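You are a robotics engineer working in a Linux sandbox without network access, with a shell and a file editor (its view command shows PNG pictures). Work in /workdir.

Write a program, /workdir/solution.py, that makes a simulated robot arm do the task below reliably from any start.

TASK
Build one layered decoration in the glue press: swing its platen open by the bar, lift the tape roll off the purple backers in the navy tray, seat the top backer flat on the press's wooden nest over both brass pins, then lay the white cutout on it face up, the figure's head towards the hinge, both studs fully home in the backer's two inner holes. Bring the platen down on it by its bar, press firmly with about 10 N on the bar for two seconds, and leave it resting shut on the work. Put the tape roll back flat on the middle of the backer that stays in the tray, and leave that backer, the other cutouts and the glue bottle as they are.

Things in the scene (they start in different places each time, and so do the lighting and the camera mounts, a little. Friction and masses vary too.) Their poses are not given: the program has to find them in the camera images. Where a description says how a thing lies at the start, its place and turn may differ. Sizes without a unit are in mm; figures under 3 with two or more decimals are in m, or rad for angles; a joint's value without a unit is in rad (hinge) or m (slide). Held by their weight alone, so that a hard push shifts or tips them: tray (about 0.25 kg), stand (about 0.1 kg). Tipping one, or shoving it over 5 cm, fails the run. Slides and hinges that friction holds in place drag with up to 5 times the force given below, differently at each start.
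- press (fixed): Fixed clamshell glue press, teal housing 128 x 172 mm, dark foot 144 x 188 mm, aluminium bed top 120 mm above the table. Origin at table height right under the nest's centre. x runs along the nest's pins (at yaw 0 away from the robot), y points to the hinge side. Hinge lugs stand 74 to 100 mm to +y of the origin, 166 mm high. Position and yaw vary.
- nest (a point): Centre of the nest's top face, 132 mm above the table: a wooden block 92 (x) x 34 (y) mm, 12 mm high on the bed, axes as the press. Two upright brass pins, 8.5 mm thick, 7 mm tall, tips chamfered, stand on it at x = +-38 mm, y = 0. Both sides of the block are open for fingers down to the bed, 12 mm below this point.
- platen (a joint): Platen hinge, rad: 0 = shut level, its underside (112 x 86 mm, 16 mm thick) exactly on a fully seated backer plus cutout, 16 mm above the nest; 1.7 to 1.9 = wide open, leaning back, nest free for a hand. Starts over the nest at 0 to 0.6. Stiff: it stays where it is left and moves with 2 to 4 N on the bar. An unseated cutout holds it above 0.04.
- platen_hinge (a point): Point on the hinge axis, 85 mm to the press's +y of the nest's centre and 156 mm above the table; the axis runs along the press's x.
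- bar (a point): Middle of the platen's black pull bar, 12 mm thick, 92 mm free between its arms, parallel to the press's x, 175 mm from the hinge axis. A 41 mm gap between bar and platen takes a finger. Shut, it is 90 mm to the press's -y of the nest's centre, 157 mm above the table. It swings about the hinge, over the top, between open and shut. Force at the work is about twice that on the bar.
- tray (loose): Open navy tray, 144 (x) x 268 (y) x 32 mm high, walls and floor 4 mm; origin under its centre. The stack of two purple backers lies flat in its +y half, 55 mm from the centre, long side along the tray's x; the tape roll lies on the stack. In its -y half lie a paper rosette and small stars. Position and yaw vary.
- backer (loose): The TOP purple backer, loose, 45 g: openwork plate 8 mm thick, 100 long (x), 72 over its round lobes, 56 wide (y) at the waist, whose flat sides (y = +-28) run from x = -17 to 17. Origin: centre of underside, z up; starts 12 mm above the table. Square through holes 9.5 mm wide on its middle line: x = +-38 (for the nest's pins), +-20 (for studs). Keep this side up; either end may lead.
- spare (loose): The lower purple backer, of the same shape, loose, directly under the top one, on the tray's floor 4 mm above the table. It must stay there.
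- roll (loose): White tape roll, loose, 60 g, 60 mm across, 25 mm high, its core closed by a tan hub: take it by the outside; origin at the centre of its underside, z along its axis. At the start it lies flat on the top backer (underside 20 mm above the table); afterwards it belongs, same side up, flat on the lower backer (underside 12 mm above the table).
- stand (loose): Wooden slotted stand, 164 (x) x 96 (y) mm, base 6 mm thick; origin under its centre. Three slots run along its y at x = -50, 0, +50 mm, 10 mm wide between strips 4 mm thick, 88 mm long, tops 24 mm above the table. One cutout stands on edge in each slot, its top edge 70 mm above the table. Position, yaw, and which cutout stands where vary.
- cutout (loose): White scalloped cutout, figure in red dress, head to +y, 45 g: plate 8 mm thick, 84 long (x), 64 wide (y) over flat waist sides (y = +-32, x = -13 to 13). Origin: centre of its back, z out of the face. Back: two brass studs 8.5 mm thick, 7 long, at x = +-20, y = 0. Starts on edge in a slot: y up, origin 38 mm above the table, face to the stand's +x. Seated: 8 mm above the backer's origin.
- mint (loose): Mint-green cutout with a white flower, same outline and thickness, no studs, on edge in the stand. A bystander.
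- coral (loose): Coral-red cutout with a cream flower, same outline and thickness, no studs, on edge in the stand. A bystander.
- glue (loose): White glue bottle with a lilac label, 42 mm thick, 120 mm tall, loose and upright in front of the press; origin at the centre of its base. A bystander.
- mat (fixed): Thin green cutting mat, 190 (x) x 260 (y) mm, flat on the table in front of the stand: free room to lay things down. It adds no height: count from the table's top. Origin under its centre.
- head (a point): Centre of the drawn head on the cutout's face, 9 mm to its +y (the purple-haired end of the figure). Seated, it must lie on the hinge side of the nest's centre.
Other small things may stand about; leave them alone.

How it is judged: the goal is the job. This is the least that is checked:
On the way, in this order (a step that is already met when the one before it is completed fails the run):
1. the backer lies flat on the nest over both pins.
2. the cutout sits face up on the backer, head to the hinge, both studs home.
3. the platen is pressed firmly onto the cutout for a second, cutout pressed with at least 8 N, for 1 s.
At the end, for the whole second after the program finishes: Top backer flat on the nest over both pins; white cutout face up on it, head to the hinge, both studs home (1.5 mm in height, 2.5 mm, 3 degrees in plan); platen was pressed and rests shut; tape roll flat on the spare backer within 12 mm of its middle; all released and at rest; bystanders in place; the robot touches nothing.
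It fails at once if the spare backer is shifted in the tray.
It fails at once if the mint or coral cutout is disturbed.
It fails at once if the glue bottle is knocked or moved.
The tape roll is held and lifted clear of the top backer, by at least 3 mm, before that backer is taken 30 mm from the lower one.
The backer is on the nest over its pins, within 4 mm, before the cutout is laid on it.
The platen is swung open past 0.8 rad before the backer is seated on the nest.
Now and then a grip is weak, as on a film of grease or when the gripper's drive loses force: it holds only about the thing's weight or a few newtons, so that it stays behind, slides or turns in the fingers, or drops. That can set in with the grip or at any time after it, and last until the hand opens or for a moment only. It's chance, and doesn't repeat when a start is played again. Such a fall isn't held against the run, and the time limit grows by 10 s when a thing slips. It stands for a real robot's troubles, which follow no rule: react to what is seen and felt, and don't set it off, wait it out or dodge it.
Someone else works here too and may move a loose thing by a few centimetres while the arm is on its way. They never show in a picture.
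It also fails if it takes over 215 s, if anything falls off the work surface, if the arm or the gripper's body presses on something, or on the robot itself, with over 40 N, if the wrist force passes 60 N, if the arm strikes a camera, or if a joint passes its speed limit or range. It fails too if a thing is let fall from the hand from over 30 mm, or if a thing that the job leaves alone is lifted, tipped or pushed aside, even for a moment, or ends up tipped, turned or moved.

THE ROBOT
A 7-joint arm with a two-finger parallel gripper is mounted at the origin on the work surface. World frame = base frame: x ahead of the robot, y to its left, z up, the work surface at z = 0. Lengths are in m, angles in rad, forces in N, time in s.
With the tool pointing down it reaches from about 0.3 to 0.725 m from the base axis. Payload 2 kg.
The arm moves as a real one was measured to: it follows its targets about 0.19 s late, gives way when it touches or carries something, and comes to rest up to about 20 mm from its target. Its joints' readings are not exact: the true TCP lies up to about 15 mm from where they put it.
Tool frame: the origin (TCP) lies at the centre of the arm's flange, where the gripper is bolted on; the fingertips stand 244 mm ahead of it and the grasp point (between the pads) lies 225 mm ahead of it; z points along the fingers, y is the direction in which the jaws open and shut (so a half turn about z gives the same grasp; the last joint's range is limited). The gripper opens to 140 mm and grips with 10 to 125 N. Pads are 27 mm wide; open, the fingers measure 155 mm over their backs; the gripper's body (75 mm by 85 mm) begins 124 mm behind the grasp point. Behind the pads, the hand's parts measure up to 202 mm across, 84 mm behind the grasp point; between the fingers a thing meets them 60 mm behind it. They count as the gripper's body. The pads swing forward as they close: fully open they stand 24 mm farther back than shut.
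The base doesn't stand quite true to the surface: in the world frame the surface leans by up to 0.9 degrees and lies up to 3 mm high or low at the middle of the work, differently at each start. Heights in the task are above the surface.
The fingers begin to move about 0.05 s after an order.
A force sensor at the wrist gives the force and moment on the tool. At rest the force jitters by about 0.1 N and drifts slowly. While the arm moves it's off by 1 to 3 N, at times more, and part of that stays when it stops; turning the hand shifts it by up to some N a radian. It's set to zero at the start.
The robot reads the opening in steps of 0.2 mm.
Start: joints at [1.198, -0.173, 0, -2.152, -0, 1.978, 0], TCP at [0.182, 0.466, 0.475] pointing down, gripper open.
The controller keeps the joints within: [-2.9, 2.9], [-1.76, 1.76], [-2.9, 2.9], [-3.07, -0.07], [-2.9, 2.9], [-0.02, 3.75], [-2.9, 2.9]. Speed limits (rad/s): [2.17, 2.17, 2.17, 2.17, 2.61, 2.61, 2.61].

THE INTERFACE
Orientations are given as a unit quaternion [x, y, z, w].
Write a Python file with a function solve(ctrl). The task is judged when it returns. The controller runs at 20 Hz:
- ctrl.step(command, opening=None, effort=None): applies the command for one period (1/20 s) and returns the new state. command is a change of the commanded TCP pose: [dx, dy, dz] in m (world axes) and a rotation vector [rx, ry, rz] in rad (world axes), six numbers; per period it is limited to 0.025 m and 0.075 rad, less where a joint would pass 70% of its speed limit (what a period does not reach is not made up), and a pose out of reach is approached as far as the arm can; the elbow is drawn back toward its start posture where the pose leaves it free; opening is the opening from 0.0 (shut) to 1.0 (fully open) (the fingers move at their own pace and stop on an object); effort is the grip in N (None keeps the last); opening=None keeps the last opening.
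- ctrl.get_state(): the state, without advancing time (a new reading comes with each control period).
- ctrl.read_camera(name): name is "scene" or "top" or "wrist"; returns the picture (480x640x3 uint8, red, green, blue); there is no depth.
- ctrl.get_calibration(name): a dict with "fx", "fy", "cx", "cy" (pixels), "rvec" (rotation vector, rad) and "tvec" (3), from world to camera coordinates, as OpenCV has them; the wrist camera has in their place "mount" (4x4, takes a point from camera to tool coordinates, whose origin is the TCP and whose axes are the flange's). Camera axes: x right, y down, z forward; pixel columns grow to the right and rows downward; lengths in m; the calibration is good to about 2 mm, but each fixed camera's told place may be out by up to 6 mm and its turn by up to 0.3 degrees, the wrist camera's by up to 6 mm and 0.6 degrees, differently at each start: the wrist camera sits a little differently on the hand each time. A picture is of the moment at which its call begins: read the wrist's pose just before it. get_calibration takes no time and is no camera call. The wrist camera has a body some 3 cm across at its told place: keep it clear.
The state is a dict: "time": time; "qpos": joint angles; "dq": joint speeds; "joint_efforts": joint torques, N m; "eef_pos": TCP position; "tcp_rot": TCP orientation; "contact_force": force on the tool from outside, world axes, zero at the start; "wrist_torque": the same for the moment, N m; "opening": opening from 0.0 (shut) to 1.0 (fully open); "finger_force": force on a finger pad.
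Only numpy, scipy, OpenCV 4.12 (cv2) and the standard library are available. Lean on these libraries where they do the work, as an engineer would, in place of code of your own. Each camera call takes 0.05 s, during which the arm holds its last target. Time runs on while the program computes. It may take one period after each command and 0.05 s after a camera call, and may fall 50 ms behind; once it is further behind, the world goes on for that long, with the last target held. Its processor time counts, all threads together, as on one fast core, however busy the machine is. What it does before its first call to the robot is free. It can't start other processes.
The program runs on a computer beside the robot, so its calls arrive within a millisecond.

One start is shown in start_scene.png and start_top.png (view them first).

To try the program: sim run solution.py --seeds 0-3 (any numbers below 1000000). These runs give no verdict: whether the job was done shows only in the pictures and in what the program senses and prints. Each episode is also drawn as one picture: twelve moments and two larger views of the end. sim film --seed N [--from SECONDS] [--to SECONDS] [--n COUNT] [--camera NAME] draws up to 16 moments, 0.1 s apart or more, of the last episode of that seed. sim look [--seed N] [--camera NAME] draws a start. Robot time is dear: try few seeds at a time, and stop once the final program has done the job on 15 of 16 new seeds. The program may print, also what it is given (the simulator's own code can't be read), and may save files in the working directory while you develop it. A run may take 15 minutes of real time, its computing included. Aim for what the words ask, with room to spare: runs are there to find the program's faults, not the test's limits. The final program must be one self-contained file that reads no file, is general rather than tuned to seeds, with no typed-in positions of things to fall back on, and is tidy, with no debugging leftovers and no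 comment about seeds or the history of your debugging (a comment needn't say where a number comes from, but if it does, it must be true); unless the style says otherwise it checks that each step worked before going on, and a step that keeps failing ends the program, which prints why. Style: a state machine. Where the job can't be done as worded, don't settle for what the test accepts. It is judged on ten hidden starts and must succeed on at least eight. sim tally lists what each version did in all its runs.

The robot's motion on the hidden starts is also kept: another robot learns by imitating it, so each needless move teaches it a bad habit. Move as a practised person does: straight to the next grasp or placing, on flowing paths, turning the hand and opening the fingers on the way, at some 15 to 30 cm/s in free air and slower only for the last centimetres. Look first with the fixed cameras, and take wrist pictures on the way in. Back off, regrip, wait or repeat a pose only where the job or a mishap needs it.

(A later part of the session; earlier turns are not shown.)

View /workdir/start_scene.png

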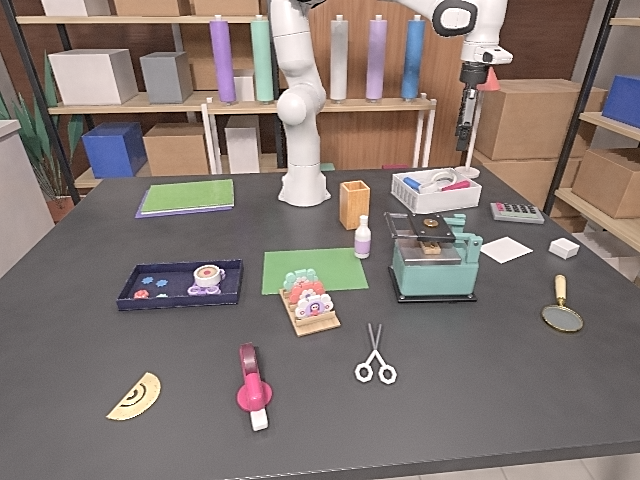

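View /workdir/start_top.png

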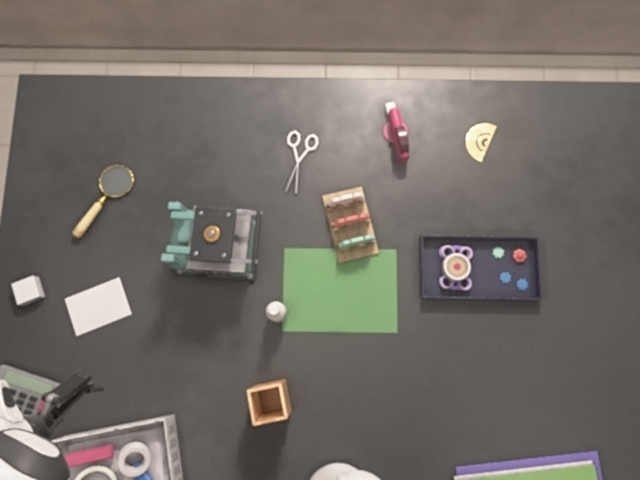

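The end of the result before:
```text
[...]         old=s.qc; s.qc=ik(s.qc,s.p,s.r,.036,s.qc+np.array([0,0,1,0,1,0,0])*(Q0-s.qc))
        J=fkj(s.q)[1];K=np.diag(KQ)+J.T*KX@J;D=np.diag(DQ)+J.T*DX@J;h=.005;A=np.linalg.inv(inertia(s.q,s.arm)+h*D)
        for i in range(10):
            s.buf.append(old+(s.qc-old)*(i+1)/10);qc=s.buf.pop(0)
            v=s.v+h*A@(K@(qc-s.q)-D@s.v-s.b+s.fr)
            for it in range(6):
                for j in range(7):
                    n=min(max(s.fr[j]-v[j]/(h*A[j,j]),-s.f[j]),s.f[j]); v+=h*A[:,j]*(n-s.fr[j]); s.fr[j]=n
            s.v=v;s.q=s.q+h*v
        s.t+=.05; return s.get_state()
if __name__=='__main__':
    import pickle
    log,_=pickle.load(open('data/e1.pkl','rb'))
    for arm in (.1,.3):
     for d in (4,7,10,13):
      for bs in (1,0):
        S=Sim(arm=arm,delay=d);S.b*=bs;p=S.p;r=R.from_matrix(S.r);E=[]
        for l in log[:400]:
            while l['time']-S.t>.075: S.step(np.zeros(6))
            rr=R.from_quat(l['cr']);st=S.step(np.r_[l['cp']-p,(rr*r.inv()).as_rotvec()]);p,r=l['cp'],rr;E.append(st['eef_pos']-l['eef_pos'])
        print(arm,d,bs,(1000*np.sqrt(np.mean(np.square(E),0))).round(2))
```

```bash
cd /workdir && cat data/log0.txt | cut -c1-220; echo; cat data/log1.txt | cut -c1-200 | sed -n 1,75p
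```

View /workdir/start_scene.png

```text
  0.00 STATE survey
  0.10 stand 0.889
  0.10 slot [ 73.75  -17.5     9.625]
  0.10 mat 0.889
  0.16 roll 0.943
  0.16 backer 0.753
  0.16 press 0.837
  0.26 glue bottle 1.000
  0.26 survey [546.2 218.4 132.0 | 0.000 0.000 -0.253] 0.486 0.050 [393.6 208.1 0.0 | 0.000 0.000 0.000]
  0.26 STATE open_platen
  0.26 travel [2.09 0.07 2.09 0.   2.09 0.   0.45]
  1.96 align 0.917 [ 0.004 -0.01   0.013 -0.006 -0.019 -0.019]
  1.96 platen 0.912 [544.6 217.8 132.4 | 0.000 0.002 -0.236] 0.494
  2.81 platen 0.897 [544.9 217.3 129.0 | -0.000 0.004 -0.246] 0.500
  3.41 platen 0.850 [544.7 219.3 128.0 | -0.000 0.002 -0.245] 0.496
  4.51 grip 9.600 42.171 [-0.2 -0.   0.1] [ 0.4  0.3 -0.1  0.5 -0.9  0.4]
  6.96 opened 1.808 [-0.1  4.4  8.1  7.4  6.2  6.2  5.7  6.2  5.7  4.7]
  7.96 nest 0.910 [541.4 219.4 130.8 | 0.000 -0.001 -0.250]
  8.01 STATE take_roll
  8.01 travel [2.54 0.   0.45 0.   2.54 0.27 2.54]
 10.16 spot 1.000 [594.6 -232.3 19.4 | -0.000 0.000 -0.100] 0.778
 10.16 spot 0.463 [587.9 -229.4 17.1 | -0.000 -0.000 -0.141] 0.676
 10.76 spot 0.893 [596.0 -232.3 14.6 | -0.000 0.001 -0.100] 0.990
 10.76 spot 0.919 [593.9 -233.0 3.9 | -0.000 0.002 -0.120] 0.810
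 11.36 spot 0.921 [596.6 -231.7 12.6 | -0.000 0.000 -0.120] 1.000
 11.36 spot 0.931 [594.1 -232.3 3.4 | -0.001 0.002 -0.122] 0.785
 12.01 spot 0.908 [596.9 -231.2 11.4 | -0.001 0.000 -0.122] 1.000
 12.01 spot 0.920 [594.1 -231.7 3.4 | -0.001 0.003 -0.121] 0.755
 12.86 grip 58.400 25.661 [0.1 0.5 1.9] [ 0.3  0.1 -0.1  0.7 -1.1  0.1]
 12.86 STATE park_roll
 12.86 roll place [449.8 -93.1 7.8 | -3.141 -0.001 -0.120] 0.035
 12.86 travel [1.35 0.14 0.93 0.2  1.15 0.12 0.86]
 15.01 down -6.200 [-0.5  0.5  3.3]
 15.71 spot 0.908 [449.9 -93.8 -6.1 | -0.001 0.000 -0.121] 0.996
 15.71 STATE take_backer
 15.71 travel [1.15 0.06 0.75 0.   1.15 0.03 0.55]
 16.46 spot 0.384 [589.4 -227.8 6.6 | -0.000 -0.001 -0.148] 0.737
 16.91 spot 0.956 [594.1 -233.7 3.5 | -0.000 0.001 -0.121] 1.000
 17.51 spot 0.930 [594.1 -232.8 3.4 | -0.001 0.002 -0.121] 0.953
 18.11 spot 0.957 [594.1 -231.7 3.1 | -0.002 0.002 -0.119] 0.845
 18.96 grip 53.600 40.068 [-0.1  0.1  1.6] [ 0.7 -0.1  0.3 -0.5 -2.1  1.3]
 18.96 STATE seat_backer
 18.96 travel [2.31 0.18 1.06 0.2  2.11 0.   0.45]
 20.91 held 0.879 [-0.2 0.5 -4.3 | -0.002 0.002 -0.002]
 20.91 nest 0.791 [544.4 220.5 128.0 | -0.001 -0.001 -0.246]
 21.51 held 0.853 [-0.6 0.4 -3.4 | -0.002 -0.000 0.001]
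 21.51 nest 0.879 [544.9 222.2 128.6 | 0.000 0.001 -0.239]
 22.36 down 8.900 [-1.4 -1.1  8.8]
 22.96 held 0.802 [0.0 0.4 -4.6 | -0.002 -0.001 -0.001]
 22.96 nest 0.893 [544.6 222.9 128.7 | 0.000 0.000 -0.238]
 23.81 down 1.300 [-1.7 -0.9  4. ]
 24.51 nest 0.875 [544.7 222.4 129.3 | 0.001 -0.002 -0.239]
 24.51 seated 0.950 [-0.0 -0.3 0.1 | -0.003 -0.005 -0.001]
 24.56 STATE draw_cutout
 24.56 travel [1.5  0.07 0.69 0.   1.5  0.13 0.97]
 25.66 spot 0.920 [594.8 -62.1 -5.8 | -0.001 0.000 0.073] 0.935
 25.66 standing 0.808 [45.9 1.3 38.0 | -0.003 0.000 0.001]
 26.31 spot 0.975 [594.6 -59.4 -8.2 | -0.001 0.000 0.074] 1.000
 26.31 standing 0.758 [46.0 1.2 38.2 | -0.009 0.001 0.004]
 27.01 spot 0.950 [594.4 -57.8 -8.3 | -0.001 -0.000 0.077] 0.984
 27.01 standing 0.742 [46.0 1.0 38.2 | -0.010 0.006 0.001]
 28.21 grip 82.100 21.125 [-0.1  0.1 -0.7] [ 1.3  0.9  0.6  1.7 -1.9  0.1]
 28.21 STATE lay_cutout
 28.21 lay place [425.0 23.1 -6.2 | 0.000 0.000 0.600] 0.026
 28.26 travel [2.06 0.14 1.12 0.4  1.66 0.12 0.86]
 30.86 down 18.200 [-0.2 -0.2  7. ]
 31.46 STATE take_cutout
 31.46 travel [2.23 0.01 2.23 0.   2.23 0.   0.45]
 33.31 lying 0.441 [420.4 25.5 3.0 | 0.231 0.020 0.715] 0.927 [np.float64(0.44), np.float64(0.28), np.float64(0.32)]
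 33.76 lying 0.720 [420.2 24.7 1.3 | -0.000 -0.000 0.638] 0.932 [np.float64(0.49), np.float64(0.35), np.float64(0.72)]
 34.56 lying 0.888 [421.5 26.0 4.5 | 0.000 -0.004 0.607] 0.939 [np.float64(0.62), np.float64(0.61), np.float64(0.89)]
 35.11 lying 0.869 [421.3 26.2 4.9 | 0.005 -0.003 0.607] 0.926 [np.float64(0.62), np.float64(0.61), np.float64(0.87)]
 35.71 lying 0.252 [421.1 28.5 5.2 | 0.233 -0.000 0.409] 0.911 [np.float64(0.25), np.float64(0.21), np.float64(0.24)]
 36.26 grip 61.100 40.416 [-0.2 -0.1  1.8] [ 0.9  0.   0.7  0.6 -3.3 -0.3]
 36.26 STATE seat_cutout
 36.26 travel [1.83 0.18 1.08 0.4  1.43 0.   0.45]
 37.71 held 0.803 [0.1 0.5 -4.3 | 0.002 0.004 -0.001]
 37.71 nest 0.958 [545.0 220.2 129.5 | 0.000 0.002 -0.239]
 38.26 held 0.760 [0.4 0.5 -5.0 | 0.005 0.002 -0.002]
 38.26 nest 0.898 [544.9 222.1 129.0 | 0.000 0.001 -0.239]
 39.36 down 2.500 [-2.9 -0.8  8.2]
 40.06 nest 0.986 [544.8 222.1 129.4 | 0.001 -0.001 -0.240]
 40.06 seated 0.743 [0.1 -0.1 2.5 | 0.017 -0.010 0.001]
 40.06 STATE press
 40.06 travel [1.38 0.16 1.   0.4  0.98 0.   0.45]
 42.76 grip 9.600 41.915 [-0.6 -0.1  1.9] [ 0.7  1.7  0.9  5.8 -2.3 -2.9]
 45.76 closed 0.014 [[1.82, -0.46], [1.82, 2.0], [1.77, 5.89], [1.64, 6.74], [1.45, 5.87], [1.29, 5.35], [1.15, 5.35], [0.99, 5.61], [0.82, 4.35], [0.66, 4.3], [0.51, 4.29], [0.36, 4.57], [0.2, 4.55], [0.07, 3.86], [0.02
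 48.06 pressed 0.001 [-2.  -0.7 14.5] 11.538
 49.06 platen 0.825 [545.2 221.2 127.4 | -0.000 0.003 -0.239] 0.000
 49.11 STATE take_roll
 49.11 travel [1.35 0.   0.45 0.   1.35 0.12 0.95]
 50.11 spot 0.986 [449.8 -94.9 -1.5 | -0.001 -0.000 -0.121] 0.997
 50.76 spot 1.000 [449.6 -93.9 -4.6 | -0.001 0.001 -0.121] 1.000
 51.41 spot 0.934 [449.8 -92.9 -6.2 | -0.001 0.000 -0.121] 0.978
 52.26 grip 58.400 25.789 [-0.7 -0.1  1.8] [ 0.5 -0.1  0.1  0.2 -2.5  1.1]
 52.26 STATE return_roll
 52.26 travel [1.42 0.11 0.99 0.2  1.22 0.   0.45]
 53.36 held 0.954 [0.1 0.6 -8.2 | -0.003 0.002 -0.001]
 53.36 spot 0.556 [590.6 -208.1 -7.9 | 0.000 0.000 -0.095] 0.315
 55.06 down 3.700 [-1.1  0.3  3.2]
 56.26 spot 0.987 [591.7 -211.3 6.0 | -0.000 0.000 -0.096] 1.000
 56.26 spot 0.990 [592.0 -231.0 -4.0 | -0.001 0.000 -0.096] 0.694
 56.26 final [-2.2 19.6 10.0 | 0.000 -0.000 0.000]
 56.56 STATE find_roll
 56.56 travel [0.62 0.05 0.62 0.   0.55 0.   0.45]
 57.36 look_for 0.947 [590.6 -213.5 8.8 | -0.028 0.024 -0.000]
 57.36 STATE take_roll
 57.36 travel [0.63 0.   0.45 0.   0.49 0.05 0.63]
 57.61 spot 0.961 [591.0 -212.8 9.0 | -0.000 0.000 -0.000] 0.998
 58.26 spot 0.960 [591.7 -210.4 6.0 | -0.001 0.001 -0.000] 0.996
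 58.91 spot 0.920 [592.2 -209.2 4.0 | -0.001 -0.000 -0.000] 0.994
 60.01 grip 58.400 25.549 [-0.   0.1  1.8] [ 0.  -0.5  0.3 -0.5 -1.   0.6]
 60.01 STATE return_roll
 60.01 travel [0.8  0.1  0.8  0.2  0.55 0.   0.45]
 60.46 held 0.969 [0.2 0.7 -8.5 | -0.001 0.003 -0.001]
 60.46 spot 1.000 [592.1 -229.5 -3.7 | 0.000 0.001 -0.098] 0.543
 62.16 down -0.900 [-0.4  1.   3.3]
 63.36 spot 0.947 [592.6 -232.6 6.9 | -0.001 0.000 -0.097] 1.000
 63.36 spot 1.000 [591.9 -231.4 -4.8 | -0.000 0.001 -0.097] 0.759
 63.36 final [0.8 -1.1 11.6 | -0.000 -0.001 -0.000]

  0.00 STATE survey
  0.10 stand 0.668
  0.10 slot [  5.25 -19.75  72.25]
  0.10 mat 0.911
  0.15 roll 0.927
  0.15 backer 0.682
  0.15 press 0.908
  0.24 glue bottle 1.000
  0.24 survey [568.5 335.9 132.0 | 0.000 0.000 0.223] 0.401 -0.050 [427.0 117.9 0.0 | 0.000 0.000 0.000]
  0.24 STATE open_platen
  0.24 travel [2.03 0.06 2.03 0.   2.03 0.   0.45]
  1.89 align 0.929 [ 0.014 -0.015  0.011 -0.003 -0.007 -0.018]
  1.89 platen 0.904 [566.8 338.0 128.5 | -0.000 0.002 0.226] 0.405
  2.74 platen 0.866 [566.5 337.9 126.7 | -0.000 -0.002 0.223] 0.411
  3.34 platen 0.826 [565.8 339.2 126.2 | -0.000 -0.000 0.227] 0.409
  4.39 grip 9.600 41.783 [-0.5 -0.   0.3] [ 0.2  0.3  0.2  1.1 -0.9 -0.5]
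  6.94 opened 1.796 [-0.3  5.2 10.5  9.8  9.5  9.9  9.4  8.4  8.5  8.2  8.2]
  7.94 nest 0.896 [564.5 336.2 126.3 | 0.000 -0.002 0.222]
  7.99 STATE take_roll
  7.99 travel [2.7  0.   0.45 0.   2.7  0.26 2.7 ]
 10.29 spot 0.966 [552.4 -168.7 22.5 | -0.001 -0.000 -0.000] 0.874
 10.29 spot 1.000 [556.7 -170.0 9.5 | 0.001 0.000 0.003] 0.574
 10.94 spot 0.974 [552.8 -169.1 18.7 | -0.001 0.000 0.003] 1.000
 10.94 spot 0.989 [556.6 -169.0 8.8 | -0.002 0.001 0.006] 0.725
 11.59 spot 0.961 [552.9 -168.2 17.5 | -0.001 0.000 0.006] 1.000
 11.59 spot 0.988 [556.6 -168.0 8.2 | -0.003 0.001 0.006] 0.668
 12.44 grip 58.400 25.636 [-0.3  0.3  2.2] [ 0.9  0.6 -0.   1.5 -2.2  1.6]
 12.44 STATE park_roll
 12.44 roll place [501.5 10.5 7.9 | -3.140 -0.002 0.007] 0.030
 12.44 travel [1.29 0.04 0.6  0.2  1.09 0.03 0.55]
 14.44 down -3.400 [-1.1 -0.2  3.7]
 15.14 spot 0.947 [502.0 9.4 -2.5 | -0.000 -0.001 0.004] 1.000
 15.14 STATE take_backer
 15.14 travel [1.09 0.03 1.09 0.   1.09 0.   0.45]
 15.84 spot 0.307 [548.6 -163.2 16.0 | 0.000 -0.001 0.007] 0.633
 16.29 spot 1.000 [556.7 -169.4 8.4 | -0.002 0.001 0.004] 0.999
 16.89 spot 0.994 [556.6 -168.8 8.6 | -0.003 -0.000 0.005] 0.942
 17.49 spot 0.993 [556.5 -168.0 8.3 | -0.003 0.001 0.005] 0.875
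 18.34 grip 53.400 40.015 [-0.  -0.6  1.5] [ 0.8  0.1  0.2  1.1 -2.7 -0.2]
 18.34 STATE seat_backer
 18.34 travel [2.47 0.17 1.03 0.2  2.27 0.   0.45]
 20.44 held 0.947 [-0.5 0.4 -4.2 | -0.002 -0.004 0.005]
 20.44 nest 0.750 [566.8 339.6 127.0 | -0.001 0.001 0.231]
 21.04 held 0.886 [-0.5 0.4 -4.4 | -0.003 -0.010 0.004]
 21.04 nest 0.831 [565.9 341.1 128.2 | -0.000 -0.000 0.232]
 21.89 down 8.400 [-1.4 -1.1  8.9]
 22.49 held 0.921 [-0.0 0.4 -5.4 | -0.003 -0.012 0.004]
 22.49 nest 0.825 [565.5 341.6 127.9 | 0.000 0.000 0.232]
 23.44 down 7.700 [-1.6 -1.   8.4]
 24.04 held 0.930 [0.1 0.4 -5.9 | -0.003 -0.016 0.004]
 24.04 nest 0.789 [565.4 341.5 128.2 | -0.000 -0.000 0.233]
 24.89 down 1.100 [-2.5 -1.1  4.6]
 25.59 nest 0.890 [565.4 341.1 128.4 | 0.001 -0.000 0.231]
 25.59 seated 0.956 [-0.1 -0.4 0.7 | -0.008 -0.013 -0.000]
 25.64 STATE draw_cutout
 25.64 travel [1.57 0.03 0.55 0.   1.57 0.09 1.18]
 26.84 spot 0.732 [647.5 34.1 7.6 | -0.000 -0.001 0.244] 0.717
 26.84 standing 0.697 [-54.6 2.5 37.7 | -0.003 -0.012 0.002]
 27.54 spot 0.475 [600.8 22.2 -1.7 | 0.000 -0.000 0.247] 0.510
 27.89 spot 0.438 [593.3 20.7 -2.3 | -0.000 -0.000 0.247] 0.511
 28.24 spot 0.463 [595.0 21.1 -2.7 | 0.000 -0.000 0.247] 0.517
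 28.84 STATE find_cutout
 28.84 travel [0.71 0.07 0.71 0.   0.71 0.   0.45]
 29.74 look_for 0.104 [440.8 131.4 123.0 | 0.045 0.051 -1.650]
 29.79 travel [2.55 0.08 2.55 0.   2.55 0.   0.45]
 32.47 look_for 0.452 [114.0 453.0 128.4 | 0.000 0.000 -2.483]
 32.77 STATE find_cutout
 32.77 travel [2.55 0.   0.45 0.   2.55 0.08 2.55]
 35.52 look_for 0.117 [445.2 128.4 131.4 | 0.080 0.169 -1.708]
 35.52 travel [2.55 0.08 2.55 0.   2.55 0.   0.45]
 38.17 look_for 0.450 [114.0 453.0 128.4 | 0.000 0.000 -2.483]
 38.48 STATE find_cutout
 38.48 travel [2.55 0.   0.45 0.   2.55 0.08 2.55]
 41.17 look_for 0.124 [445.6 128.4 132.0 | 0.116 0.189 -1.702]
 41.23 travel [2.55 0.08 2.55 0.   2.55 0.   0.45]
```

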